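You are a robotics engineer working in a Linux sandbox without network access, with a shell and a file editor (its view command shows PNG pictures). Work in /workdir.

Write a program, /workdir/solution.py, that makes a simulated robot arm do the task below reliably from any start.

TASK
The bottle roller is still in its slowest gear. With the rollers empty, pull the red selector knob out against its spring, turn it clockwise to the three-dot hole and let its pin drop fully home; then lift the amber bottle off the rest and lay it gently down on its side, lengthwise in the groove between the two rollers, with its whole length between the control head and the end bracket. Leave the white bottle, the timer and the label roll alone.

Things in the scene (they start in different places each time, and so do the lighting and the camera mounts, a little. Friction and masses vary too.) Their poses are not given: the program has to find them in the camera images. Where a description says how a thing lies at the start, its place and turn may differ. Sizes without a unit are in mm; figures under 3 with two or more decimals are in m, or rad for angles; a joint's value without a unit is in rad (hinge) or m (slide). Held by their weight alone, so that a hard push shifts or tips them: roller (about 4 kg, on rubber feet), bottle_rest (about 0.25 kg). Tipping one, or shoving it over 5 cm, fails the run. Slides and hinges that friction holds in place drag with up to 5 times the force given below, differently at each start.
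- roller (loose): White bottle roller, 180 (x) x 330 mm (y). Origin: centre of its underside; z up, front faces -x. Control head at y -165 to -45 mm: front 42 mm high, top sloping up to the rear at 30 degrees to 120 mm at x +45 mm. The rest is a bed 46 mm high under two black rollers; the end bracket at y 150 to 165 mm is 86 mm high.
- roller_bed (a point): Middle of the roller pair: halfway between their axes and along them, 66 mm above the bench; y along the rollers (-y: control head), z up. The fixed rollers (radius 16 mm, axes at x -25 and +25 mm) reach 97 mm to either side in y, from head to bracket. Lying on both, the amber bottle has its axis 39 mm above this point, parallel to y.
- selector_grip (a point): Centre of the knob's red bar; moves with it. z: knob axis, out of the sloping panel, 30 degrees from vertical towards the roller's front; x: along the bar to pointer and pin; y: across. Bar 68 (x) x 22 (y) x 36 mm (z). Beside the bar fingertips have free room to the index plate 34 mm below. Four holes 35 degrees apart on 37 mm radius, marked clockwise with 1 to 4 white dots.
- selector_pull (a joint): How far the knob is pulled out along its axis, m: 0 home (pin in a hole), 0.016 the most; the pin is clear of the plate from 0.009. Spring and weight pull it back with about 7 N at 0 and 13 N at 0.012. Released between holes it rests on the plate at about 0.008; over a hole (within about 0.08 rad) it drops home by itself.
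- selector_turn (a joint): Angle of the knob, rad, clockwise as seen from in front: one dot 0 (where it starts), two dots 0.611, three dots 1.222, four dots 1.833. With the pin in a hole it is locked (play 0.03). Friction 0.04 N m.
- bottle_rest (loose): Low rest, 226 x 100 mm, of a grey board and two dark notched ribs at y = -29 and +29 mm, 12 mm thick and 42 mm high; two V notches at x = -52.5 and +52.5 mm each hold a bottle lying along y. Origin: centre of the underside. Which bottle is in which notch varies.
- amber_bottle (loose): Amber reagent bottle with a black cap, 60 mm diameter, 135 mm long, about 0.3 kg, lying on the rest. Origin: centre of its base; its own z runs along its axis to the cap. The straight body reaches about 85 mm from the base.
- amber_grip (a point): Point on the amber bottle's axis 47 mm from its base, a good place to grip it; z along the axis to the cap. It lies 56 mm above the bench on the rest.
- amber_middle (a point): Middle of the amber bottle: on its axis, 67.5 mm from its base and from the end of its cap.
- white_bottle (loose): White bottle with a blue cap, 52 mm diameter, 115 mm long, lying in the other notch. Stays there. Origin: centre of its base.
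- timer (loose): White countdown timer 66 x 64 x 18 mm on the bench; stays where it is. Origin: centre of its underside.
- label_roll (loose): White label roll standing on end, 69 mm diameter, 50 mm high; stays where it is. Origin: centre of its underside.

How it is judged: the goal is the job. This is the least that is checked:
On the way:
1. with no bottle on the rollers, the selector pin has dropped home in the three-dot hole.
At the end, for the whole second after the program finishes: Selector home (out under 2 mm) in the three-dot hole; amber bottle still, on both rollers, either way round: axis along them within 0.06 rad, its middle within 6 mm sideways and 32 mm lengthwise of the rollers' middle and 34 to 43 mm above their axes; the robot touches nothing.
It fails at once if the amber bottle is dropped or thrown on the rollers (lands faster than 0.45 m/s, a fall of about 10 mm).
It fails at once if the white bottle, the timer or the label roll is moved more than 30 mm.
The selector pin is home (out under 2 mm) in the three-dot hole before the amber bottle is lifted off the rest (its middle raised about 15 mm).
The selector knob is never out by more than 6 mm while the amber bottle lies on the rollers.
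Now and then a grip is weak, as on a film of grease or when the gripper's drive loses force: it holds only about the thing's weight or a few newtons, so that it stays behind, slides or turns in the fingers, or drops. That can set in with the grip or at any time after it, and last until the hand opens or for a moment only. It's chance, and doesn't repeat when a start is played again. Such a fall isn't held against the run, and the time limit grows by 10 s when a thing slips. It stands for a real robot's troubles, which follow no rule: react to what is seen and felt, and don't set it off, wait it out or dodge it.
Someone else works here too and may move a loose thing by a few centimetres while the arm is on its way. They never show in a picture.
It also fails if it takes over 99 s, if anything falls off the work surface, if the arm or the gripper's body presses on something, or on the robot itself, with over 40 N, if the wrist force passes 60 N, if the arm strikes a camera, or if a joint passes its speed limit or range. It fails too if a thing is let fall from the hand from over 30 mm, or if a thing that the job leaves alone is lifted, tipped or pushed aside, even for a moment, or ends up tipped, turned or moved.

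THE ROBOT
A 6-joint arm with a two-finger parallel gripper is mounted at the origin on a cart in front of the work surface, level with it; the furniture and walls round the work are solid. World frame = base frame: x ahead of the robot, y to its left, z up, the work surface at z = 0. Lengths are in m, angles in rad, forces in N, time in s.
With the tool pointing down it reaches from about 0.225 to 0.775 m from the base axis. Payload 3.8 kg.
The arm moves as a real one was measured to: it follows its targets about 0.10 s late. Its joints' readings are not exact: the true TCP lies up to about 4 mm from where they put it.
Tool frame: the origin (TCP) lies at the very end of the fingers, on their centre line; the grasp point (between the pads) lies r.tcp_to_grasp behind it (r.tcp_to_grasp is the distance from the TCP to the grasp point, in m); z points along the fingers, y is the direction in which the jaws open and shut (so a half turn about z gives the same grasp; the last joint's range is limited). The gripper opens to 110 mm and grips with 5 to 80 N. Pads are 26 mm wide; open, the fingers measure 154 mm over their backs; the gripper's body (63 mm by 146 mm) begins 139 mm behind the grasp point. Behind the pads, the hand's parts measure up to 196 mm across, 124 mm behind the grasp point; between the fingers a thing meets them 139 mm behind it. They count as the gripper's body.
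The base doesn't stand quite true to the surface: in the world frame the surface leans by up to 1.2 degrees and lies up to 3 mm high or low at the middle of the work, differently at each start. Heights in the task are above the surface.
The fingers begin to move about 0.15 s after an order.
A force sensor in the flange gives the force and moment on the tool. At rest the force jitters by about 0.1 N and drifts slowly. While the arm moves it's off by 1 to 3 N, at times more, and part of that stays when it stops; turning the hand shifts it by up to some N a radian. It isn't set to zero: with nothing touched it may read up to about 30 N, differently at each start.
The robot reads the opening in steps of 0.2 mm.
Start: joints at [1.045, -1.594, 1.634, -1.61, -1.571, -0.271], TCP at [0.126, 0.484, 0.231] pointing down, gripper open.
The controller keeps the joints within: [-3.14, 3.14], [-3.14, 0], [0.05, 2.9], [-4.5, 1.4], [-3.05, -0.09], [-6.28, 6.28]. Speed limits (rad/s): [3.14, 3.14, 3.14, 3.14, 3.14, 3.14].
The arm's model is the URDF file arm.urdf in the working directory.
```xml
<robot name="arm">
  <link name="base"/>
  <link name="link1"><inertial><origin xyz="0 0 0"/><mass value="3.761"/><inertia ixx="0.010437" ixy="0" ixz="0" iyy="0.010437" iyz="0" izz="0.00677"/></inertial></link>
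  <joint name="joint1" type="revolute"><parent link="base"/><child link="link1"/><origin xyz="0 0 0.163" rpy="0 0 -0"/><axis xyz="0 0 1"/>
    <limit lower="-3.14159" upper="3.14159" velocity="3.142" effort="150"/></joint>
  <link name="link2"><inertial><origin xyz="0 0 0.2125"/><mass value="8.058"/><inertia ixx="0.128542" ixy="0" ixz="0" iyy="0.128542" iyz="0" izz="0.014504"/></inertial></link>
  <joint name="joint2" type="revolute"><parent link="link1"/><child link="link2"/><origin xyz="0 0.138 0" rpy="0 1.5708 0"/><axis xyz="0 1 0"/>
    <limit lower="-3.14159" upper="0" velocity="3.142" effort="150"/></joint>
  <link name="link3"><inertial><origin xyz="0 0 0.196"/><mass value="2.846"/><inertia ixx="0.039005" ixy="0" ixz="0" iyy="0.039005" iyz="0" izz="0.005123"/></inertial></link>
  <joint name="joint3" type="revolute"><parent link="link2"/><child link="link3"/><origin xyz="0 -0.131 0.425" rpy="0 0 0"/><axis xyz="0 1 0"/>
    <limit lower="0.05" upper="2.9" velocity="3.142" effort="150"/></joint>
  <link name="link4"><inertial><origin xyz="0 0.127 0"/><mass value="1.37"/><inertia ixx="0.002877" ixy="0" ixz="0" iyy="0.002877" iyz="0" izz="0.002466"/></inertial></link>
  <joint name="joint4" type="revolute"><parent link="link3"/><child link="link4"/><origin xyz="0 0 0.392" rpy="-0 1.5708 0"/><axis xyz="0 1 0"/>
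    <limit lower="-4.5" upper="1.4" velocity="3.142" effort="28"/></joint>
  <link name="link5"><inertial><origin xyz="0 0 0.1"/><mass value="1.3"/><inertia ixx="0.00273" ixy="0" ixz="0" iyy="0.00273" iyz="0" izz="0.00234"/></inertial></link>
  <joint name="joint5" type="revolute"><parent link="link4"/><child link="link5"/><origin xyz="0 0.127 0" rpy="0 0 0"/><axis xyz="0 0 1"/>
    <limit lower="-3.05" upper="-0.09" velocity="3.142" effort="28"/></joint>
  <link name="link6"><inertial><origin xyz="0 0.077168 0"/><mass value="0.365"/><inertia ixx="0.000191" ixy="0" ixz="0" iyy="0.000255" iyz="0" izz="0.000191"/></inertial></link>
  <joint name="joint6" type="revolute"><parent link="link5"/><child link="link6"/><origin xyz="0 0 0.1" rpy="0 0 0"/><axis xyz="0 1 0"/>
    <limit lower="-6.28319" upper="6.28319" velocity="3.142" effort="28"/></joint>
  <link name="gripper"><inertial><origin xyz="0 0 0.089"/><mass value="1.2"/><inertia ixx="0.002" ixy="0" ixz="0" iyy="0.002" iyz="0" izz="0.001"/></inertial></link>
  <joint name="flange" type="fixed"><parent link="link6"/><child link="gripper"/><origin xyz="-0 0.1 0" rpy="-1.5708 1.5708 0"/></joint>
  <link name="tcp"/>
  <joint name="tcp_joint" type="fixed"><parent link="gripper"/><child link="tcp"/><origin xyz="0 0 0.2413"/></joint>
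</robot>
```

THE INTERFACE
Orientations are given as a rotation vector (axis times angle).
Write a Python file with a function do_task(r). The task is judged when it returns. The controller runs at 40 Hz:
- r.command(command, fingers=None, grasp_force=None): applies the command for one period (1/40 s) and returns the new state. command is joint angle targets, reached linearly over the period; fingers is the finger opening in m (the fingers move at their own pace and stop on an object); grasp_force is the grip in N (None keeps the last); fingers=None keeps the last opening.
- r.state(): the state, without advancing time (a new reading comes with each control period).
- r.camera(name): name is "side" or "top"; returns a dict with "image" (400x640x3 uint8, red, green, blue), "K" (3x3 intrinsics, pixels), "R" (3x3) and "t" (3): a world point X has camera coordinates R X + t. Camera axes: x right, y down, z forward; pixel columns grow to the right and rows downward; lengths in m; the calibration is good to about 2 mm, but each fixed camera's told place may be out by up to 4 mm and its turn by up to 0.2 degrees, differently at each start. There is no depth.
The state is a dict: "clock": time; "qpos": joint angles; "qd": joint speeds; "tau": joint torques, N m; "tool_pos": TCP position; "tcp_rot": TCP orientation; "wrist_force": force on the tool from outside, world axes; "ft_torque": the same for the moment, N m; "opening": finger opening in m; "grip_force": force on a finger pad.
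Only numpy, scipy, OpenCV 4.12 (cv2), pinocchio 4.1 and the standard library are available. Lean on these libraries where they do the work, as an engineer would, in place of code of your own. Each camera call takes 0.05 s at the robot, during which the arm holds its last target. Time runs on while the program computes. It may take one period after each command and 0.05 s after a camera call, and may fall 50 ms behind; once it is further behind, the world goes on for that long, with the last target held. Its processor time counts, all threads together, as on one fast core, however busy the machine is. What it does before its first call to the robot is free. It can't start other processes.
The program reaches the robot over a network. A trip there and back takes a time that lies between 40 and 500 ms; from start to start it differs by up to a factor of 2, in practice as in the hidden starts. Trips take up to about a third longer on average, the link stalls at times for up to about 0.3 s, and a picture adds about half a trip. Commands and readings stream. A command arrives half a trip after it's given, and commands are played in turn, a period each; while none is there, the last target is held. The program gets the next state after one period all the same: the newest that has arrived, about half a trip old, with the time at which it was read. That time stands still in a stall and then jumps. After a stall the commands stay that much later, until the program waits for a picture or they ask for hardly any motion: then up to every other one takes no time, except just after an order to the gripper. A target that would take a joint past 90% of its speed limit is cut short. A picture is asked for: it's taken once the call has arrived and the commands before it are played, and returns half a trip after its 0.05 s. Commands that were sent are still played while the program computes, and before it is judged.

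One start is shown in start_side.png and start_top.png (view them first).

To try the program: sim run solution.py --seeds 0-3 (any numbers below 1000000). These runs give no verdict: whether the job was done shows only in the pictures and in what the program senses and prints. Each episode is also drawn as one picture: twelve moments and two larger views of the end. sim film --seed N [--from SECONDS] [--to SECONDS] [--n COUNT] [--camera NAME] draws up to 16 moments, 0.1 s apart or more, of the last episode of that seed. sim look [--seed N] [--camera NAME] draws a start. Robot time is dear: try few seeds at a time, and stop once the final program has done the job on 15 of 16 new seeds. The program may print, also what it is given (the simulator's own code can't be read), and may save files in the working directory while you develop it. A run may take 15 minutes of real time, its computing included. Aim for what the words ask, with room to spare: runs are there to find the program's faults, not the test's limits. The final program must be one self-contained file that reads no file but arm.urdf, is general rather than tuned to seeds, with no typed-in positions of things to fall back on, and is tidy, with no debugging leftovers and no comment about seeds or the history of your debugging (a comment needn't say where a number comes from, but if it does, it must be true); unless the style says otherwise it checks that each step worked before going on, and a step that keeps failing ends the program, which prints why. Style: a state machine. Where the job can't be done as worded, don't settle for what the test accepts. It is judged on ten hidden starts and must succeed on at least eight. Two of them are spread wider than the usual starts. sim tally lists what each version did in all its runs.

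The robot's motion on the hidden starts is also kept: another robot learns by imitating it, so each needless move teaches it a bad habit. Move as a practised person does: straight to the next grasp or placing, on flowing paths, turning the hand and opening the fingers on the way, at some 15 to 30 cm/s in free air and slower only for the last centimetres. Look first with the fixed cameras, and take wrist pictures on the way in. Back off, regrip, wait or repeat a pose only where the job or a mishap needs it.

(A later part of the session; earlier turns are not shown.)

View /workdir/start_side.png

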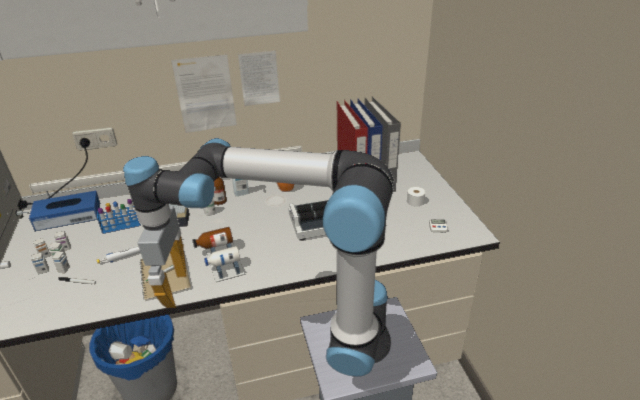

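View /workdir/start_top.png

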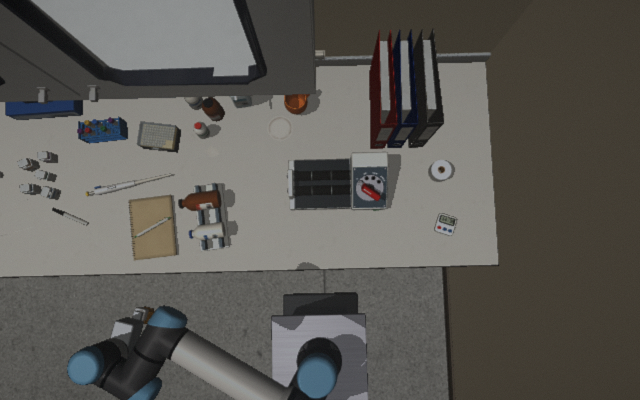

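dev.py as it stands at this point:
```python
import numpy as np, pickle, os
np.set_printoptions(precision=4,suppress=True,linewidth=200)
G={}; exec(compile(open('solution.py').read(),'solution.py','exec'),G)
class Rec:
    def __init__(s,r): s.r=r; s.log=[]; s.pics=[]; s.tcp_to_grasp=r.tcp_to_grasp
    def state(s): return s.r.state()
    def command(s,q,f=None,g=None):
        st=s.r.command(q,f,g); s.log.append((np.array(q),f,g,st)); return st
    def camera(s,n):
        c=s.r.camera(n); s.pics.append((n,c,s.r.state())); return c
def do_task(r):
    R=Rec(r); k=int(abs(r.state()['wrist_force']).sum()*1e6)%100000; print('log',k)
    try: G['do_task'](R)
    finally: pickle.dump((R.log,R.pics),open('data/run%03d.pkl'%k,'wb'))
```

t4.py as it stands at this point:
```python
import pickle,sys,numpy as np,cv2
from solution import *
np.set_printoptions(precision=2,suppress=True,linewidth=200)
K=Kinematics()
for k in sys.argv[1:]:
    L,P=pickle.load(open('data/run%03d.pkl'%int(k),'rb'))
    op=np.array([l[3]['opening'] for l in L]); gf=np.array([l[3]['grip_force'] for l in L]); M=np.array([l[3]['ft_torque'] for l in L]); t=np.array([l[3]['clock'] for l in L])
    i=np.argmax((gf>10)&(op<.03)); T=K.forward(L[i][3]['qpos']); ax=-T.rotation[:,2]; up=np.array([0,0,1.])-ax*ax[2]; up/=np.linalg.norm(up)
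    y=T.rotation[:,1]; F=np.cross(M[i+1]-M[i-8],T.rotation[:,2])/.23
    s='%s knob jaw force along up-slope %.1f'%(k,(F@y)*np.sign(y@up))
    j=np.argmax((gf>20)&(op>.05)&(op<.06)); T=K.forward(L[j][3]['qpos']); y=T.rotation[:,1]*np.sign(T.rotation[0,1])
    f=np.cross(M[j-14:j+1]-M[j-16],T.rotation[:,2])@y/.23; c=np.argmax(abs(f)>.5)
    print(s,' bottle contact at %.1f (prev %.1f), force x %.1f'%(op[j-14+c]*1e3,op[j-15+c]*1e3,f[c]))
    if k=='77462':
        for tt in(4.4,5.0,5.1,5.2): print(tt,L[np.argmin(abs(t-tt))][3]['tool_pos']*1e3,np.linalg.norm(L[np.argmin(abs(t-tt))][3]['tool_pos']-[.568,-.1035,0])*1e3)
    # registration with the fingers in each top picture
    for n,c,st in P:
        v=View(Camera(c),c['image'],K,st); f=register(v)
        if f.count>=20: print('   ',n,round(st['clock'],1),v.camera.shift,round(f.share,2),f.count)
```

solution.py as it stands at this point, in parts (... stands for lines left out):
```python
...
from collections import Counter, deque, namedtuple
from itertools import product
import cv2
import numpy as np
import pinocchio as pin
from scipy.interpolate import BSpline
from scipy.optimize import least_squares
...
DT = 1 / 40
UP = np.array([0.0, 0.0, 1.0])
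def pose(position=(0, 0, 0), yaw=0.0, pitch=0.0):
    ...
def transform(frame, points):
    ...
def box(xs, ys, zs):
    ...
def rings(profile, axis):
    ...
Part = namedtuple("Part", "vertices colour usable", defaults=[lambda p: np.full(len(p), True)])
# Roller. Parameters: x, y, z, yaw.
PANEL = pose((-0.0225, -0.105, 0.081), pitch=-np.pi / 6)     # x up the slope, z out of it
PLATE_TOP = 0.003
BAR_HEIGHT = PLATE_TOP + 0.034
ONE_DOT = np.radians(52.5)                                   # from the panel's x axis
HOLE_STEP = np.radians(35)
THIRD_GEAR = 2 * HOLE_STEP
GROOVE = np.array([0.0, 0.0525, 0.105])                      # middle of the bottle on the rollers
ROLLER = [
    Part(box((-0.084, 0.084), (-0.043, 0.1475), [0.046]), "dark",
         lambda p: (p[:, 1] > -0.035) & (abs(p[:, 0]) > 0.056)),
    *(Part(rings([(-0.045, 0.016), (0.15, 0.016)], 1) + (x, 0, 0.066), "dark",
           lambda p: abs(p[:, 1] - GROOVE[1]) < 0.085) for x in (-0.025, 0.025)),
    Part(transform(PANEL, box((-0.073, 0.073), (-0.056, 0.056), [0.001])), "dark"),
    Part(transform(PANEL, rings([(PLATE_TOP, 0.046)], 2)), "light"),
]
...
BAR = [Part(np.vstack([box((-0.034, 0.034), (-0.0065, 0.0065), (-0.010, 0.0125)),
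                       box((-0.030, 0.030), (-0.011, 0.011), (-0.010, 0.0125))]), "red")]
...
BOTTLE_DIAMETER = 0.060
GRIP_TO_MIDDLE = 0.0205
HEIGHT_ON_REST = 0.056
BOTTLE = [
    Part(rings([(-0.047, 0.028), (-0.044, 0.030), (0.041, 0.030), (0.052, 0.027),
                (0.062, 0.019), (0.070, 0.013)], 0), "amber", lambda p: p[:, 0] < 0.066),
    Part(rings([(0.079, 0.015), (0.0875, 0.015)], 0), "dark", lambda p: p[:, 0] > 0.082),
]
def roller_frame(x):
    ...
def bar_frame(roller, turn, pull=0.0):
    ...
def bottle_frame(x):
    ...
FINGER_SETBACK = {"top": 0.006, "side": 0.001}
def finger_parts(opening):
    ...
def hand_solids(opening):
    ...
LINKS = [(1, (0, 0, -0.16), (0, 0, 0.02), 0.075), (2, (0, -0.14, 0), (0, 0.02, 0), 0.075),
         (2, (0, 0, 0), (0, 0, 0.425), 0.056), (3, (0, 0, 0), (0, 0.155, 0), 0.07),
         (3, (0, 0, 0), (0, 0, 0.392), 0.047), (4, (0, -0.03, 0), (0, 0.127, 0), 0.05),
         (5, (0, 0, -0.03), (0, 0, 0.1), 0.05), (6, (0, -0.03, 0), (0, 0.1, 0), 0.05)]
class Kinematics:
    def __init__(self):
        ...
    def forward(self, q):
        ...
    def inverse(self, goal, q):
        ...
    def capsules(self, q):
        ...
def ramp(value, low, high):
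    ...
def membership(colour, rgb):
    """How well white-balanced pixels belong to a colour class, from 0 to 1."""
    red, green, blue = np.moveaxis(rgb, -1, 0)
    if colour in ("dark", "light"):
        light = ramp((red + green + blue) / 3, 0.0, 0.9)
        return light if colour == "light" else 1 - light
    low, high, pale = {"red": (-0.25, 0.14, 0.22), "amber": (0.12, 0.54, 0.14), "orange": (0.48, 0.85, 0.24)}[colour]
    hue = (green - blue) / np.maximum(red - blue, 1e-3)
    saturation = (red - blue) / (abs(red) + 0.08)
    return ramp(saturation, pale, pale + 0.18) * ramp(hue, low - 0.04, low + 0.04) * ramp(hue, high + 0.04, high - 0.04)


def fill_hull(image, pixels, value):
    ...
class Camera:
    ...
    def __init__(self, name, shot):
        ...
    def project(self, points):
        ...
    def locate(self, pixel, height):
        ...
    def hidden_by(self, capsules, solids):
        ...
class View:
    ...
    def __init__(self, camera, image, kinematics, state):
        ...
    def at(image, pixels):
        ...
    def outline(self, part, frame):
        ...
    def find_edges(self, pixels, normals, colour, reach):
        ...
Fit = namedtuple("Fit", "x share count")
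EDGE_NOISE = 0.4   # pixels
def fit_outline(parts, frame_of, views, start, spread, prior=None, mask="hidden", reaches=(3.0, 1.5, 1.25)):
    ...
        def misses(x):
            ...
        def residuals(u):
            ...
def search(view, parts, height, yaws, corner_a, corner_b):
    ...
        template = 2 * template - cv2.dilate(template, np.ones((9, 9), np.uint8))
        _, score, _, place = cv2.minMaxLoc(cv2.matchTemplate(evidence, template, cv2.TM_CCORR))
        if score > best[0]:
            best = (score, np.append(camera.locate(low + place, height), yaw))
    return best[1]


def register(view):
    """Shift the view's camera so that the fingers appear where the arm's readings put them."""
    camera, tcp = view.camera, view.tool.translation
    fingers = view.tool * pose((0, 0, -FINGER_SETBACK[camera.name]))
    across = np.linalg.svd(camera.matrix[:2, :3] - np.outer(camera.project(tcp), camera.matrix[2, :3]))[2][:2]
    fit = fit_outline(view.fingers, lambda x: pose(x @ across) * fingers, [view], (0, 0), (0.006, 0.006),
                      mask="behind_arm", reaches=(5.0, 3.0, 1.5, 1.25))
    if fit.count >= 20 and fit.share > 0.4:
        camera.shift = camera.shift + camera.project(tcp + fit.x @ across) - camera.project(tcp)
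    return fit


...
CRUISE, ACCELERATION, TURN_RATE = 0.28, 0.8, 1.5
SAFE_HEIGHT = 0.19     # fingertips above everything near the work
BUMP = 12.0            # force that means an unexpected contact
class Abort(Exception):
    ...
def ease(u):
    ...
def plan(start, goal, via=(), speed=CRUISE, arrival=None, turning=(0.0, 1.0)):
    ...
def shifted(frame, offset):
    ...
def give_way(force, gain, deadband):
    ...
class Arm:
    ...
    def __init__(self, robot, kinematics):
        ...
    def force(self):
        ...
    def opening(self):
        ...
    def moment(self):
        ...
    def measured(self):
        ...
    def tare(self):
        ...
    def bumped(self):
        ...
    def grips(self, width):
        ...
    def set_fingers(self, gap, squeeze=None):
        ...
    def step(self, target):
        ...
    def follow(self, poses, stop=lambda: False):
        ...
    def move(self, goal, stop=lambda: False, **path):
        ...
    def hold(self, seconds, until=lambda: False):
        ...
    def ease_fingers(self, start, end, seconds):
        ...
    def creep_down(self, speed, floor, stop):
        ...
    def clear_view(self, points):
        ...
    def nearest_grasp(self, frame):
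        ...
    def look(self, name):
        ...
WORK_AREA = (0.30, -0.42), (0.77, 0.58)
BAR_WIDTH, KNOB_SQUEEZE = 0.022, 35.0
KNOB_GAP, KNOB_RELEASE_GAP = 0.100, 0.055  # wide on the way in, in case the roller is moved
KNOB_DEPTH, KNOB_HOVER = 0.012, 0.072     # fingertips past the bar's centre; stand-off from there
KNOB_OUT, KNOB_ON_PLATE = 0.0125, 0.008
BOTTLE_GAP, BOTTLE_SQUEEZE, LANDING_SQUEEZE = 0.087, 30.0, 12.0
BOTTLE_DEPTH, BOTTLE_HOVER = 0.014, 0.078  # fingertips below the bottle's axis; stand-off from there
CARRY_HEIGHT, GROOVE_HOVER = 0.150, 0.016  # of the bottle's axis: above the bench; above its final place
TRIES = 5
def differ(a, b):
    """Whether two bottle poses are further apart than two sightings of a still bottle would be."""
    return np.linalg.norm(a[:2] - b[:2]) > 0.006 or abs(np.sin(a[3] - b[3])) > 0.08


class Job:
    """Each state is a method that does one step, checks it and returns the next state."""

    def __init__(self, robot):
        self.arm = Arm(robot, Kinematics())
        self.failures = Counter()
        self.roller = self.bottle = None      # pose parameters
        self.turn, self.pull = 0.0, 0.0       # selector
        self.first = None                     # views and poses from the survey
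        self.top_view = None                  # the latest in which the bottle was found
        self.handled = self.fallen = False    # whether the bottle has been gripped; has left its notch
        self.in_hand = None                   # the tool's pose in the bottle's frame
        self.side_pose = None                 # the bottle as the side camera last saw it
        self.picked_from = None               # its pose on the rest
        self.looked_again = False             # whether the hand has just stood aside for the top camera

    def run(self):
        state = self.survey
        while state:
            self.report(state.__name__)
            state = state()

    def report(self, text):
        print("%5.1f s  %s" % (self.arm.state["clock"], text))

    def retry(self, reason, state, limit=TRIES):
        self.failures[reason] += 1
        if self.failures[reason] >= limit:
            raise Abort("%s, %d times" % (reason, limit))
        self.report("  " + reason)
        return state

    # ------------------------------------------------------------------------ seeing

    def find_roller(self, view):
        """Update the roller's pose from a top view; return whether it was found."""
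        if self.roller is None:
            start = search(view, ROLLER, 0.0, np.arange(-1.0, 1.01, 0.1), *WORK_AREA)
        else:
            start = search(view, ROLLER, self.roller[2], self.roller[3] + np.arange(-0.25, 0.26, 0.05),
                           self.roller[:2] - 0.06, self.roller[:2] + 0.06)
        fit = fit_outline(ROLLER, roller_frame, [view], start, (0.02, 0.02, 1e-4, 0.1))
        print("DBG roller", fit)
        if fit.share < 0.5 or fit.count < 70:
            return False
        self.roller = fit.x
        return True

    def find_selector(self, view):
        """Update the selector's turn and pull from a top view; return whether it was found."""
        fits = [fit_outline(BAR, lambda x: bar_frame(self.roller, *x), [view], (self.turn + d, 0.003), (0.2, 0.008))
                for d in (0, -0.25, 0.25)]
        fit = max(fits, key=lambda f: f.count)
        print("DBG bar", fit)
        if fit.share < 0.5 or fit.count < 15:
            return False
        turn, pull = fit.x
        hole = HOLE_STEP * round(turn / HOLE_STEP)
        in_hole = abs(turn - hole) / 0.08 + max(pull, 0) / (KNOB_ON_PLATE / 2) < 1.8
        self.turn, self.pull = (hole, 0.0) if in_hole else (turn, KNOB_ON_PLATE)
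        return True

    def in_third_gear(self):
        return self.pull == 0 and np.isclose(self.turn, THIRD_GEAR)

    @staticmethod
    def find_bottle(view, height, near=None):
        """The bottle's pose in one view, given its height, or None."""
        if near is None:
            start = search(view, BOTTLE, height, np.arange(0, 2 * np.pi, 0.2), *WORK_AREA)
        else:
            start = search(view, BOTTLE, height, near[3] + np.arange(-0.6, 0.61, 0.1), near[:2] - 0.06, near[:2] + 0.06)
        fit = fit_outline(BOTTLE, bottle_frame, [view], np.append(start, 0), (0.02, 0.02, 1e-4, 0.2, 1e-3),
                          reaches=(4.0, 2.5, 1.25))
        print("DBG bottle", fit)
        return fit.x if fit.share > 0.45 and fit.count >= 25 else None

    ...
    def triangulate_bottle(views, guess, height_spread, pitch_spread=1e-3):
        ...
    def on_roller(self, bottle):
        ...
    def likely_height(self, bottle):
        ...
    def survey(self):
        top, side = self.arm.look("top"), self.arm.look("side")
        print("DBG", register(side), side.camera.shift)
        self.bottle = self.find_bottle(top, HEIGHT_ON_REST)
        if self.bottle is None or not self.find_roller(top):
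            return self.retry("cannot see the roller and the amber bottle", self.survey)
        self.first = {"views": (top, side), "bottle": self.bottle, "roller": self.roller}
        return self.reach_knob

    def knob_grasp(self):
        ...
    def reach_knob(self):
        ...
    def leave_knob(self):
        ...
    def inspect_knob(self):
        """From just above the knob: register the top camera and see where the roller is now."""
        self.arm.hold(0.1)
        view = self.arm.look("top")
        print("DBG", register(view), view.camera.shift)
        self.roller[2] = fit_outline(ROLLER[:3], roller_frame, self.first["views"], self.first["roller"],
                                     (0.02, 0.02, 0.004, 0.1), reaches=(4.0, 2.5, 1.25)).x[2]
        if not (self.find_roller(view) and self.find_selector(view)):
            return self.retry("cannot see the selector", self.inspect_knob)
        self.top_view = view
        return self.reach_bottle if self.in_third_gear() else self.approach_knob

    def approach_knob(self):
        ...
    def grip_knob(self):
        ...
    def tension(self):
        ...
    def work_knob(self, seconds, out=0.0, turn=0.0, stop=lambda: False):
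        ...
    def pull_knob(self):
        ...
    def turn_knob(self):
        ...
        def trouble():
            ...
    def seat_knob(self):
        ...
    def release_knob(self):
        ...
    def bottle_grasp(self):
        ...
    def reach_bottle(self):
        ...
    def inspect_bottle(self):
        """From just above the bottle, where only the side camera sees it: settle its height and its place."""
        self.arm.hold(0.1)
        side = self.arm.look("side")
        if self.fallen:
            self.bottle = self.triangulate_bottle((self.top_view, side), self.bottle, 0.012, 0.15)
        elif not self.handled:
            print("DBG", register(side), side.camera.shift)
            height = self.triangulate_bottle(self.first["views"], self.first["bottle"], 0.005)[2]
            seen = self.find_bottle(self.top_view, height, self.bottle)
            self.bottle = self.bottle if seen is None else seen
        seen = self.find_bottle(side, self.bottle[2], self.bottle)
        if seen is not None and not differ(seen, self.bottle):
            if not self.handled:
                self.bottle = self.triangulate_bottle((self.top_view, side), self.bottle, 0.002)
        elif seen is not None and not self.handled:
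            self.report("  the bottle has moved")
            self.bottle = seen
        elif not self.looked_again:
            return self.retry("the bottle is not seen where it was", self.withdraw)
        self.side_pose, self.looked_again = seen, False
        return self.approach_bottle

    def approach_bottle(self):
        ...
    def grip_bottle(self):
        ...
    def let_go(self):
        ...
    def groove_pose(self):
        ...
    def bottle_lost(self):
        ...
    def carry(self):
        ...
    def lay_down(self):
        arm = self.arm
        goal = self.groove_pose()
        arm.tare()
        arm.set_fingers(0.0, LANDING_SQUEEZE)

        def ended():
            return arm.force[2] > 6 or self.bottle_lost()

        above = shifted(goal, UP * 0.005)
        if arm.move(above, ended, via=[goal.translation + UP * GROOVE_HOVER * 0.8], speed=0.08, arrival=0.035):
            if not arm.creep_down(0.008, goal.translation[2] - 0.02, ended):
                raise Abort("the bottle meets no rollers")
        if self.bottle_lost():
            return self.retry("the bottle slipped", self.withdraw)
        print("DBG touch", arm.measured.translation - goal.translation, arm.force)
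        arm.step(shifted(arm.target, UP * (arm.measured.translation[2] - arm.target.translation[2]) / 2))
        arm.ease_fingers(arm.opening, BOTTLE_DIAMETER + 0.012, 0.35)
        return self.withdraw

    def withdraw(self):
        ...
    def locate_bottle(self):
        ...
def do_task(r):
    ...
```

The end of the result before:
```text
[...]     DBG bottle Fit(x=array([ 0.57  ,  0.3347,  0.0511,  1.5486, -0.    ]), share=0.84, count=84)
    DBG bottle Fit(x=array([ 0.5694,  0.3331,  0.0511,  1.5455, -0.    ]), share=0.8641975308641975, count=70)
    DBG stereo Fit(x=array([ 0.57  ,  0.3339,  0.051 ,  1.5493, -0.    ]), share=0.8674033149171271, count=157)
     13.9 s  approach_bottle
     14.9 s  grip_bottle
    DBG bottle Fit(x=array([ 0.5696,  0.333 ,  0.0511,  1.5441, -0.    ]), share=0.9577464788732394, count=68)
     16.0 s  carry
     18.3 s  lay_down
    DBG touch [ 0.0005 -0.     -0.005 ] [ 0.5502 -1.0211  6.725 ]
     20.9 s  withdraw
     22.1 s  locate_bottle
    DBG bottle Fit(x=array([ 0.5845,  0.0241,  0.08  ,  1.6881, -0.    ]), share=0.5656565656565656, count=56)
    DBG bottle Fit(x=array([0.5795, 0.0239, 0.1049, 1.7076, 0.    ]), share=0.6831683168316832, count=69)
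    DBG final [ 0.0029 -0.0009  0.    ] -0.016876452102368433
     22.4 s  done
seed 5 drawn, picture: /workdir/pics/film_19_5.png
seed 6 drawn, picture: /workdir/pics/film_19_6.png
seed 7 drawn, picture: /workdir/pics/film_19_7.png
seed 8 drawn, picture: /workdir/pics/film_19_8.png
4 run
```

```bash
cd /workdir; sed -i 's/Camera(c)/Camera(n,c)/' t4.py; python3 t4.py 31942 66279 44450 74589; cat > t6.py <<'E'
import pickle,sys
from solution import *
import solution
K=Kinematics()
exec('def draw'+open('t1.py').read().split('def draw')[1].split('def mk')[0])
A=[]
for k in sys.argv[1:]:
    L,P=pickle.load(open('data/run%03d.pkl'%int(k),'rb')); row=[]
    for n,c,st in [P[2],[p for p in P if p[0]=='side'][1]]:
        v=View(Camera(n,c),c['image'],K,st); register(v); v.hidden=v.behind_arm
        row.append(draw(v,[(v.fingers,v.tool*pose((0,0,-FINGER_SETBACK[n])))],v.tool.translation,60,55,6))
    A.append(np.vstack(row))
cv2.imwrite('a.png',np.hstack(A))
E
python3 t6.py 31942 66279 44450 74589
```

View /workdir/a.png

```text
31942 knob jaw force along up-slope -6.8  bottle contact at 59.9 (prev 61.3), force x -5.0
    side 0.5 [-0.84 -0.8 ] 0.92 90
    top 4.0 [ 0.32 -0.37] 0.89 40
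    top 5.3 [ 0.38 -0.37] 0.9 36
    top 9.7 [ 0.06 -0.32] 0.8 39
    side 12.4 [-0.43 -1.13] 0.88 69
    side 13.6 [-0.59 -1.59] 0.76 55
66279 knob jaw force along up-slope -3.3  bottle contact at 56.9 (prev 69.1), force x 1.6
    side 0.5 [-0.91 -1.93] 0.96 88
    top 4.4 [ 0.92 -1.23] 0.96 49
    top 5.6 [ 1.12 -1.23] 0.96 45
    top 10.0 [ 1.3 -0.9] 0.75 38
    side 12.9 [-0.01 -1.76] 0.75 47
    side 14.2 [-0.06 -2.21] 0.77 43
44450 knob jaw force along up-slope -9.6  bottle contact at 59.5 (prev 61.1), force x 3.6
    side 0.5 [-1.62 -0.54] 0.9 92
    top 4.1 [ 0.1  -1.62] 0.94 46
    top 5.3 [ 0.23 -1.62] 0.91 41
    top 9.8 [ 0.36 -1.28] 0.75 38
    side 12.5 [-0.83 -0.62] 0.91 67
    side 13.8 [-0.97 -1.08] 0.76 53
74589 knob jaw force along up-slope -4.5  bottle contact at 61.5 (prev 63.0), force x -3.2
    side 0.6 [ 1.97 -1.17] 0.88 88
    top 4.3 [ 0.49 -0.37] 0.42 22
    top 5.6 [ 0.55 -0.44] 0.64 30
    top 6.4 [ 0.87 -0.38] 0.6 27
    top 10.9 [ 0.63 -0.02] 0.71 35
    side 13.9 [ 1.96 -1.25] 0.78 39
    side 15.3 [ 1.92 -1.22] 0.62 26
```

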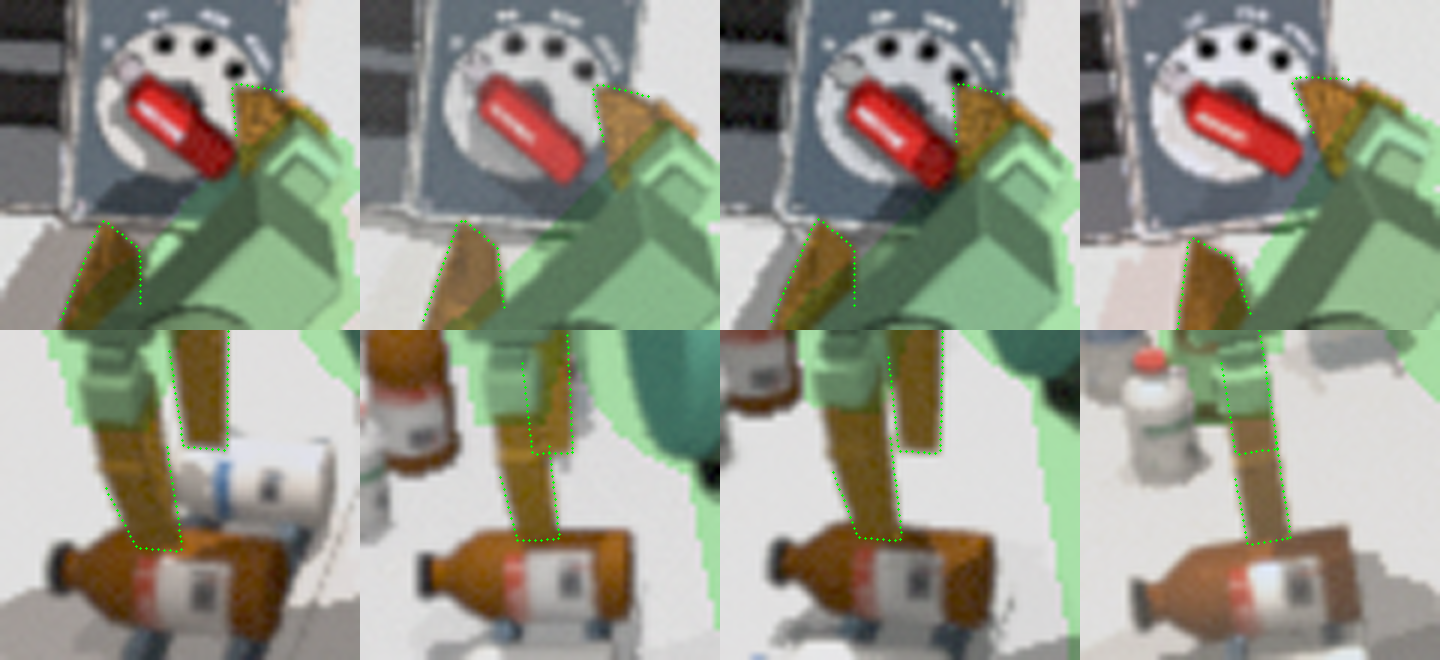

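```bash
cd /workdir; cat > ed.py <<'E'
def sub(f,*pairs):
    s=open(f).read()
    for a,b in pairs:
        assert s.count(a)==1,(f,a,s.count(a))
        s=s.replace(a,b)
    open(f,'w').write(s)
E
python3 - <<'E'
from ed import sub
sub('p1.py',('"orange": (0.48, 0.85, 0.24)','"orange": (0.33, 0.88, 0.24)'),('"amber": (0.12, 0.54, 0.14)','"amber": (0.10, 0.56, 0.14)'),
("def register(view):","def register(view, spread=0.006):"),("(0, 0), (0.006, 0.006),","(0, 0), (spread, spread),"),
("reaches=(5.0, 3.0, 1.5, 1.25))\n    if fit.count >= 20 and fit.share > 0.4:","reaches=(5.0, 3.0, 1.5, 1.25) if spread > 0.003 else (1.5, 1.25))\n    if fit.count >= 18 and fit.share > 0.35:"),
("GROOVE = np","ROLLER_HEIGHT_BIAS = 0.002                                   # triangulated height less the height found by touch\nGROOVE = np"))
sub('p3.py',("abs(np.sin(a[3] - b[3])) > 0.08","abs(np.sin(a[3] - b[3])) > 0.15"),
("reaches=(4.0, 2.5, 1.25)).x[2]","reaches=(4.0, 2.5, 1.25)).x[2] - ROLLER_HEIGHT_BIAS"),
('''            print("DBG", register(side), side.camera.shift)
            height''','''            print("DBG", register(side, 0.002), side.camera.shift)
            height'''),
("def find_bottle(view, height, near=None):","def find_bottle(view, height, near=None, least_count=25):"),("fit.count >= 25","fit.count >= least_count"),
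("elif seen is not None and not self.handled:","elif not self.handled and self.find_bottle(side, self.bottle[2], self.bottle, least_count=45) is not None:"),
('''            return arm.force[2] > 6 or self.bottle_lost()
''','''            # Early contact means the bottle has tilted in the fingers: press on until it lies flat.
            early = arm.measured.translation[2] > goal.translation[2] + 0.005
            return arm.force[2] > (15 if early else 6) or self.bottle_lost()
'''),("UP * 0.005)","UP * 0.004)"),
("        self.side_pose, self.looked_again = seen, False","        self.side_pose, self.looked_again = seen, False"))
E
cat p1.py p2.py p3.py > solution.py; python3 t4.py 31942 74589 85857;  sim run dev.py --seeds 9-16 > o.txt; grep -E "^seed|peaks|log |s    |done|giving|touch|final|DBG Fit|Trace|Error" o.txt | sed 's/(forces smoothed.*limit)//'
```

```text
31942 knob jaw force along up-slope -6.8  bottle contact at 59.9 (prev 61.3), force x -5.0
    side 0.5 [-0.83 -0.78] 0.93 91
    top 4.0 [ 0.33 -0.38] 0.91 41
    top 5.3 [ 0.36 -0.32] 0.95 38
    top 9.7 [ 0.08 -0.29] 0.78 38
    side 12.4 [-0.4 -0.9] 0.78 61
    side 13.6 [-0.6  -1.61] 0.69 50
74589 knob jaw force along up-slope -4.5  bottle contact at 61.5 (prev 63.0), force x -3.2
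    side 0.6 [ 1.97 -1.17] 0.88 88
    top 4.3 [ 0.42 -0.31] 0.94 49
    top 5.6 [ 0.63 -0.41] 0.98 46
    top 6.4 [ 0.83 -0.44] 0.91 42
    top 10.9 [ 0.65 -0.06] 0.88 43
    side 13.9 [2.43 2.09] 0.75 41
    side 15.3 [ 1.94 -1.42] 0.5 21
85857 knob jaw force along up-slope -5.3  bottle contact at 66.2 (prev 67.8), force x -0.5
    side 0.5 [-1.06  1.25] 0.94 94
    top 4.2 [ 0.39 -1.6 ] 0.96 49
    top 9.3 [ 0.49 -1.21] 0.92 46
    side 12.4 [-0.45  1.4 ] 0.73 53
    side 16.1 [-0.34  1.56] 0.69 52
seed 9: ran (22.74 s, 0.35 s of it while the program computed)
  peaks : {'wrist_N': 17.71, 'joint_speed': 0.42}; upsets: ['roller was moved 22 mm at 4.9 s']
    log 95105
    DBG Fit(x=array([0.0072, 0.0004]), share=0.8631578947368421, count=82) [-2.481   1.3362]
    DBG Fit(x=array([ 0.0016, -0.007 ]), share=0.9122807017543859, count=52) [-0.2435 -2.2586]
      5.5 s    the roller has moved
    DBG Fit(x=array([-0.0014, -0.0007]), share=0.6551724137931034, count=38) [-2.0756  1.1982]
    DBG touch [ 0.0005 -0.     -0.0018] [3.4855 1.3749 7.0822]
    DBG final [ 0.0013 -0.0012 -0.    ] 0.009966544574056116
     21.3 s  done
seed 10: ran (21.92 s, 0.35 s of it while the program computed)
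  peaks : {'wrist_N': 15.58, 'joint_speed': 0.44}
    log 72375
    DBG Fit(x=array([ 0.0061, -0.0024]), share=0.967741935483871, count=90) [-2.5119  0.2492]
    DBG Fit(x=array([ 0.0011, -0.0026]), share=0.9591836734693877, count=47) [-0.3948 -0.8044]
    DBG Fit(x=array([-0.0029, -0.0001]), share=0.7183098591549296, count=51) [-1.7029  0.2898]
    DBG touch [ 0.0002 -0.      0.001 ] [0.3575 0.3204 7.0023]
    DBG final [ 0.0023 -0.001   0.    ] -0.02584261241707282
     20.4 s  done
seed 11: ran (24.47 s, 0.34 s of it while the program computed)
  peaks : {'wrist_N': 16.25, 'joint_speed': 0.33}
    log 47609
    DBG Fit(x=array([ 0.002 , -0.0071]), share=0.9381443298969072, count=91) [-1.8256 -2.0343]
    DBG Fit(x=array([-0.0037,  0.0022]), share=1.0, count=49) [0.7411 1.175 ]
    DBG Fit(x=array([-0.0008,  0.0006]), share=0.8928571428571429, count=75) [-1.5646 -1.9284]
    DBG touch [-0.0002  0.     -0.008 ] [-3.5487  1.8889  6.1702]
    DBG final [-0.0007 -0.0015 -0.    ] 0.01218348262727778
     23.0 s  done
seed 12: ran (21.54 s, 0.29 s of it while the program computed)
  peaks : {'wrist_N': 18.64, 'joint_speed': 0.34}
    log 26734
    DBG Fit(x=array([ 0.0046, -0.0028]), share=0.9795918367346939, count=96) [-2.0739 -0.0998]
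    DBG Fit(x=array([ 0.0026, -0.0014]), share=0.9361702127659575, count=44) [-0.5327 -0.7729]
    DBG Fit(x=array([-0.0027, -0.0001]), share=0.7236842105263158, count=55) [-1.326  -0.1259]
    DBG touch [-0.0002 -0.     -0.0014] [-3.983   1.0048  6.4139]
    DBG final [ 0.0017 -0.0013  0.    ] -0.040428862551887934
     20.1 s  done
seed 13: ran (22.14 s, 0.28 s of it while the program computed)
  peaks : {'wrist_N': 20.13, 'joint_speed': 0.31}; upsets: ['roller was moved 32 mm at 3.0 s']
    log 51656
    DBG Fit(x=array([0.0008, 0.0003]), share=0.95, count=95) [-0.2175  0.2567]
    DBG Fit(x=array([-0.0019, -0.0053]), share=0.98, count=49) [ 0.4131 -1.7442]
    DBG Fit(x=array([-0.0008,  0.0002]), share=0.5, count=26) [0.0426 0.2271]
    DBG touch [ 0.0004 -0.0001  0.0003] [ 2.3263 -0.8207  6.2986]
    DBG final [ 0.0013 -0.0003  0.    ] 0.010160597645528222
     20.7 s  done
seed 14: ran (21.32 s, 0.34 s of it while the program computed)
  peaks : {'wrist_N': 17.57, 'joint_speed': 0.57}
    log 47093
    DBG Fit(x=array([ 0.0014, -0.0022]), share=0.9603960396039604, count=97) [-0.8446 -0.4991]
    DBG Fit(x=array([ 0.0034, -0.0002]), share=0.9622641509433962, count=51) [-1.0488 -0.2939]
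    DBG Fit(x=array([-0.0013, -0.0001]), share=0.8860759493670886, count=70) [-0.4717 -0.4903]
    DBG touch [ 0.0001 -0.      0.0011] [-1.6541  0.2148  7.1645]
    DBG final [-0.0022  0.0004 -0.    ] 0.005110871362110747
     19.8 s  done
seed 15: ran (21.74 s, 0.35 s of it while the program computed)
  peaks : {'wrist_N': 12.82, 'joint_speed': 0.51}
    log 40748
    DBG Fit(x=array([0.0023, 0.0013]), share=0.8529411764705882, count=87) [-0.5393  0.8546]
    DBG Fit(x=array([ 0.0017, -0.0016]), share=1.0, count=45) [-0.4516 -0.6118]
    DBG Fit(x=array([-0.0027, -0.0005]), share=0.6515151515151515, count=43) [0.2006 0.7   ]
    DBG touch [ 0.0003 -0.0001 -0.0008] [ 1.52   -0.1993  6.0513]
    DBG final [ 0.003  -0.0008  0.    ] -0.00583931538916771
     20.2 s  done
seed 16: ran (22.12 s, 0.36 s of it while the program computed)
  peaks : {'wrist_N': 16.05, 'joint_speed': 0.39}; upsets: ['roller was moved 20 mm at 3.1 s']
    log 63363
    DBG Fit(x=array([-0.0023, -0.0036]), share=0.87, count=87) [ 0.2653 -1.5818]
    DBG Fit(x=array([-0.0048, -0.0012]), share=0.9591836734693877, count=47) [ 1.5264 -0.2887]
    DBG Fit(x=array([-0.001,  0.   ]), share=0.6933333333333334, count=52) [ 0.5398 -1.5765]
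    DBG touch [ 0.0001 -0.0001 -0.0025] [-1.5841 -0.2074  7.2065]
    DBG final [ 0.0024 -0.0004  0.    ] -0.01569964744030567
     20.7 s  done
seed 9 drawn, picture: /workdir/pics/film_27_9.png
seed 10 drawn, picture: /workdir/pics/film_27_10.png
seed 11 drawn, picture: /workdir/pics/film_27_11.png
seed 12 drawn, picture: /workdir/pics/film_27_12.png
seed 13 drawn, picture: /workdir/pics/film_27_13.png
seed 14 drawn, picture: /workdir/pics/film_27_14.png
seed 15 drawn, picture: /workdir/pics/film_27_15.png
seed 16 drawn, picture: /workdir/pics/film_27_16.png
```

```bash
cd /workdir; awk '/^seed 11: /,/^seed 12: /' o.txt | grep -E "roller Fit|stereo|touch"; python3 t4.py 95105 72375 47609 26734 51656 47093 40748 63363 | grep knob
cat > inj.py <<'E'
import numpy as np, cv2
np.set_printoptions(precision=4,suppress=True,linewidth=200)
G={}; exec(compile(open('solution.py').read(),'solution.py','exec'),G)
globals().update({k:v for k,v in G.items() if k!='do_task'})
class J(Job):
    once=True
    def carry(s):
        if not s.once: return super().carry()
        s.once=False; a=s.arm; p=a.target.translation
        # put the bottle down askew on the bench, as if it had fallen there
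        g=pin.SE3(pose(yaw=YAW).rotation@a.target.rotation,np.array([.41,.05,p[2]-.026]))
        a.move(shifted(g,UP*.008),via=[p+UP*.11,np.r_[g.translation[:2],.15]]); a.hold(.3); a.tare()
        a.creep_down(.008,0,lambda:a.force[2]>5); a.ease_fingers(.057,.075,.4)
        return s.retry('injected',s.withdraw)
class R:
    """Pretends that the rest lay elsewhere in the earlier pictures."""
    def __init__(s,r): s.r=r; s.job=None; s.n=0
    def __getattr__(s,k): return getattr(s.r,k)
    def camera(s,n):
        c=dict(s.r.camera(n)); j=s.job; s.n+=n=='side'
        if j.first and not j.handled and s.n<=2:
            cam=j.arm.cameras[n]; b=j.first['bottle'][:3]; d=np.array([.02,-.015,0]) if n=='top' else np.array([.003,.009,0])
            u=cam.project(b).astype(int); sh=np.round(cam.project(b+d)-cam.project(b)).astype(int); im=c['image'].copy()
            w=np.s_[u[1]-(20 if n=='top' else 9):u[1]+20,u[0]-38:u[0]+28]; im[w]=np.roll(im,sh[::-1],(0,1))[w]; c['image']=im
        return c
YAW=.7
def do_task(r):
    r=R(r); j=J(r); r.job=j
    try: j.run()
    except Abort as e: print('abort',e)
E
sim run inj.py --seeds 14-15 | grep -v "DBG roller" | sed 's/(forces smoothed.*limit)//'
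```

```text
    DBG roller Fit(x=array([ 0.5522, -0.0802, -0.    , -0.1828]), share=0.7946902654867256, count=449)
    DBG roller Fit(x=array([ 0.557 , -0.0784, -0.0056, -0.1845]), share=0.8051181102362205, count=409)
    DBG roller Fit(x=array([ 0.5569, -0.0785, -0.0056, -0.1852]), share=0.8260869565217391, count=380)
    DBG roller Fit(x=array([ 0.5569, -0.0782, -0.0056, -0.1851]), share=0.8039647577092511, count=365)
    DBG stereo Fit(x=array([0.4461, 0.3225, 0.0488, 1.0216, 0.    ]), share=0.8477157360406091, count=167)
    DBG stereo Fit(x=array([0.4462, 0.3226, 0.0486, 1.0218, 0.    ]), share=0.8387096774193549, count=156)
    DBG roller Fit(x=array([ 0.5572, -0.0782, -0.0056, -0.1858]), share=0.8531468531468531, count=122)
    DBG touch [-0.0002  0.     -0.008 ] [-3.5487  1.8889  6.1702]
    DBG roller Fit(x=array([ 0.5571, -0.0783, -0.0056, -0.1862]), share=0.7410358565737052, count=372)
95105 knob jaw force along up-slope -1.5  bottle contact at 59.5 (prev 62.3), force x -3.0
72375 knob jaw force along up-slope 3.3  bottle contact at 60.3 (prev 61.7), force x -1.7
47609 knob jaw force along up-slope -1.7  bottle contact at 58.9 (prev 60.3), force x 4.0
26734 knob jaw force along up-slope -4.5  bottle contact at 61.9 (prev 63.4), force x -3.9
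51656 knob jaw force along up-slope 3.9  bottle contact at 59.7 (prev 60.9), force x -4.4
47093 knob jaw force along up-slope 3.1  bottle contact at 59.5 (prev 60.3), force x 1.6
40748 knob jaw force along up-slope -6.5  bottle contact at 61.9 (prev 64.0), force x 1.1
63363 knob jaw force along up-slope -2.5  bottle contact at 59.9 (prev 61.3), force x -3.2
seed 14: ran (29.52 s, 0.41 s of it while the program computed)
  peaks : {'wrist_N': 30.93, 'joint_speed': 0.35}
  printed:
      0.0 s  survey
    DBG Fit(x=array([ 0.0014, -0.0022]), share=0.9603960396039604, count=97) [-0.8446 -0.4991]
    DBG bottle Fit(x=array([0.6018, 0.2585, 0.056 , 0.883 , 0.    ]), share=0.82, count=82)
      0.5 s  reach_knob
      3.7 s  inspect_knob
    DBG Fit(x=array([ 0.0034, -0.0002]), share=0.9622641509433962, count=51) [-1.0442 -0.2924]
    DBG bar Fit(x=array([0.0017, 0.0014]), share=0.9642857142857143, count=54)
      4.1 s  approach_knob
      5.1 s  grip_knob
      5.9 s  pull_knob
      6.7 s  turn_knob
      8.5 s  seat_knob
      9.2 s  release_knob
    DBG bar Fit(x=array([1.1683, 0.0026]), share=0.9117647058823529, count=31)
      9.8 s  reach_bottle
    DBG bottle Fit(x=array([0.6207, 0.2416, 0.056 , 0.8936, 0.    ]), share=0.7920792079207921, count=80)
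     12.1 s  inspect_bottle
    DBG Fit(x=array([-0.0011, -0.0004]), share=1.0, count=74) [-0.5212 -0.5808]
    DBG stereo Fit(x=array([ 0.6014,  0.2555,  0.0514,  0.8842, -0.    ]), share=0.8201058201058201, count=155)
    DBG bottle Fit(x=array([0.6216, 0.2422, 0.0514, 0.8946, 0.    ]), share=0.8, count=80)
    DBG bottle Fit(x=array([0.6029, 0.2659, 0.0514, 0.8772, 0.    ]), share=0.8651685393258427, count=77)
    DBG bottle Fit(x=array([0.6029, 0.2659, 0.0514, 0.8772, 0.    ]), share=0.8651685393258427, count=77)
     12.5 s    the bottle has moved
     12.5 s  approach_bottle
     13.6 s  grip_bottle
    DBG bottle Fit(x=array([0.6141, 0.2427, 0.0514, 0.3795, 0.    ]), share=0.425531914893617, count=20)
     14.5 s  carry
     18.4 s    injected
     18.4 s  withdraw
     19.8 s  locate_bottle
    DBG bottle Fit(x=array([0.4062, 0.0391, 0.08  , 1.59  , 0.    ]), share=0.7058823529411765, count=72)
    DBG bottle Fit(x=array([0.4091, 0.0406, 0.0254, 1.5929, 0.    ]), share=0.7474747474747475, count=74)
    DBG final [-0.15    0.0801 -0.076 ] 0.0520101102116485
     20.1 s    the bottle has shifted
     20.1 s  locate_bottle
    DBG bottle Fit(x=array([0.4063, 0.0388, 0.08  , 1.5911, 0.    ]), share=0.7549019607843137, count=77)
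    DBG bottle Fit(x=array([0.4091, 0.0407, 0.0254, 1.5915, 0.    ]), share=0.7575757575757576, count=75)
    DBG final [-0.1499  0.0802 -0.076 ] 0.053369667477222056
     20.5 s    the bottle is not in the groove
     20.5 s  reach_bottle
     21.8 s  inspect_bottle
    DBG stereo Fit(x=array([0.4088, 0.0407, 0.0315, 1.5895, 0.0325]), share=0.7575757575757576, count=75)
    DBG bottle Fit(x=array([ 0.4616, -0.0275,  0.0315,  1.2895,  0.    ]), share=0.0, count=0)
     22.2 s  approach_bottle
     23.1 s  grip_bottle
     23.7 s  carry
     25.5 s  lay_down
    DBG touch [ 0.0004 -0.      0.0059] [-3.1637  1.8427 18.3747]
     26.6 s  withdraw
     27.8 s  locate_bottle
    DBG bottle Fit(x=array([ 0.5669, -0.0286,  0.08  ,  1.6358, -0.    ]), share=0.77, count=77)
    DBG bottle Fit(x=array([ 0.5634, -0.0281,  0.1014,  1.636 ,  0.    ]), share=0.7647058823529411, count=78)
    DBG final [-0.0021  0.0002 -0.    ] 0.00822136246706788
     28.1 s  done
seed 15: ran (31.24 s, 0.49 s of it while the program computed)
  peaks : {'wrist_N': 34.88, 'joint_speed': 0.59}
  printed:
      0.0 s  survey
    DBG Fit(x=array([0.0023, 0.0013]), share=0.8529411764705882, count=87) [-0.5393  0.8546]
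    DBG bottle Fit(x=array([0.6025, 0.2379, 0.056 , 1.6486, 0.    ]), share=0.88, count=88)
      0.6 s  reach_knob
      3.8 s  inspect_knob
    DBG Fit(x=array([ 0.0017, -0.0016]), share=0.9555555555555556, count=43) [-0.456  -0.6075]
    DBG bar Fit(x=array([0.0235, 0.0002]), share=1.0, count=42)
      4.2 s  approach_knob
      5.1 s  grip_knob
      6.0 s  pull_knob
      6.6 s  turn_knob
      8.6 s  seat_knob
      9.3 s  release_knob
    DBG bar Fit(x=array([ 1.233 , -0.0002]), share=0.7894736842105263, count=30)
     10.1 s  reach_bottle
    DBG bottle Fit(x=array([0.6206, 0.2196, 0.056 , 1.6467, 0.    ]), share=0.8686868686868687, count=86)
     12.3 s  inspect_bottle
    DBG Fit(x=array([-0.0028, -0.0016]), share=0.7692307692307693, count=50) [0.2302 0.4303]
    DBG stereo Fit(x=array([ 0.6003,  0.2359,  0.056 ,  1.6422, -0.    ]), share=0.8783068783068783, count=166)
    DBG bottle Fit(x=array([0.6207, 0.2196, 0.056 , 1.6472, 0.    ]), share=0.8686868686868687, count=86)
    DBG bottle Fit(x=array([ 0.6023,  0.2426,  0.056 ,  1.6351, -0.    ]), share=0.8354430379746836, count=66)
    DBG bottle Fit(x=array([ 0.6023,  0.2426,  0.056 ,  1.6351, -0.    ]), share=0.8354430379746836, count=66)
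     12.8 s    the bottle has moved
     12.8 s  approach_bottle
     13.9 s  grip_bottle
    DBG bottle Fit(x=array([0.6003, 0.2352, 0.056 , 1.6281, 0.    ]), share=0.9384615384615385, count=61)
     14.2 s    the bottle has moved
     14.2 s  approach_bottle
     14.7 s  grip_bottle
    DBG bottle Fit(x=array([ 0.6002,  0.2352,  0.056 ,  1.6326, -0.    ]), share=0.9545454545454546, count=63)
     15.7 s  carry
     19.9 s    injected
     19.9 s  withdraw
     21.3 s  locate_bottle
    DBG bottle Fit(x=array([0.4059, 0.0458, 0.08  , 2.3231, 0.    ]), share=0.8543689320388349, count=88)
    DBG bottle Fit(x=array([ 0.4085,  0.0491,  0.03  ,  2.3322, -0.    ]), share=0.8484848484848485, count=84)
    DBG final [-0.2154  0.0157 -0.0742] -0.8069839343244147
     21.6 s    the bottle has shifted
     21.6 s  locate_bottle
    DBG bottle Fit(x=array([0.4057, 0.0458, 0.08  , 2.3269, 0.    ]), share=0.8446601941747572, count=87)
    DBG bottle Fit(x=array([ 0.4083,  0.0489,  0.03  ,  2.3383, -0.    ]), share=0.8484848484848485, count=84)
    DBG final [-0.2157  0.0154 -0.0742] -0.8106432010995341
     22.0 s    the bottle is not in the groove
     22.0 s  reach_bottle
     23.2 s  inspect_bottle
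    DBG stereo Fit(x=array([ 0.4072,  0.0493,  0.0376,  2.3396, -0.0676]), share=0.8686868686868687, count=86)
    DBG bottle Fit(x=array([0.4007, 0.0005, 0.0376, 2.9396, 0.    ]), share=0.0, count=0)
     23.7 s  approach_bottle
     24.5 s  grip_bottle
     25.2 s  carry
     27.1 s  lay_down
    DBG touch [ 0.0018 -0.0004  0.0064] [ 2.4574 -0.3461 18.5185]
     28.2 s  withdraw
     29.4 s  locate_bottle
    DBG bottle Fit(x=array([ 0.6063, -0.0126,  0.08  ,  1.4133,  0.    ]), share=0.6237623762376238, count=63)
    DBG bottle Fit(x=array([ 0.6031, -0.0128,  0.1042,  1.3971,  0.    ]), share=0.6568627450980392, count=67)
    DBG final [ 0.0032 -0.0023  0.    ] -0.005083277206071102
     29.8 s  done
seed 14 drawn, picture: /workdir/pics/film_29_14.png
seed 15 drawn, picture: /workdir/pics/film_29_15.png
2 run
```

```bash
cd /workdir; cat > t7.py <<'E'
import pickle,sys,glob,builtins
import solution; from solution import *
solution.print=lambda *a:None
np.set_printoptions(precision=3,suppress=True,linewidth=200)
K=Kinematics(); rng=np.random.default_rng(0); bad=Counter(); tot=Counter(); worst={}
for f in sorted(glob.glob('data/run*.pkl')):
    L,P=pickle.load(open(f,'rb')); cams={}; V=[]
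    for n,c,st in P:
        cams.setdefault(n,Camera(n,c)); V.append(View(cams[n],c['image'],K,st))
    register(V[1]);register(V[2])
    b=Job.triangulate_bottle((V[0],V[1]),Job.find_bottle(V[0],.056),.005)
    sides=[v for v in V[2:] if v.camera.name=='side']
    for v in sides[:2]:
        tag='hover' if v.tool.translation[2]>.08 else 'inplace'
        ref=fit_outline(BOTTLE,bottle_frame,[v],b,(.02,.02,1e-4,.2,1e-3),reaches=(4,2.5,1.25)).x
        for i in range(12):
            near=ref+rng.uniform(-1,1,5)*[.03,.03,0,.2,0]*(i>0); x=Job.find_bottle(v,b[2],near); tot[tag]+=1
            if x is None: bad[tag+' none']+=1
            elif np.linalg.norm((x-ref)[:2])>.002 or abs(x[3]-ref[3])>.05: bad[tag]+=1; print(f,tag,i,x-ref)
    j=Job.__new__(Job); j.roller=None; j.find_roller(V[-1]); ref=j.roller
    for v in [v for v in V[3:] if v.camera.name=='top'][-3:]:
        for i in range(6):
            j.roller=ref+rng.uniform(-1,1,4)*[.04,.04,0,.15]; tot['roller']+=1
            if not j.find_roller(v): bad['roller none']+=1
            elif np.linalg.norm((j.roller-ref)[:2])>.0012 or abs(j.roller[3]-ref[3])>.015: bad['roller']+=1; print(f,'roller',v.tool.translation,j.roller-ref)
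print(tot,bad)
E
OMP_NUM_THREADS=1 python3 t7.py
```

```text
Counter({'roller': 288, 'hover': 204, 'inplace': 144}) Counter({'roller none': 1})
```

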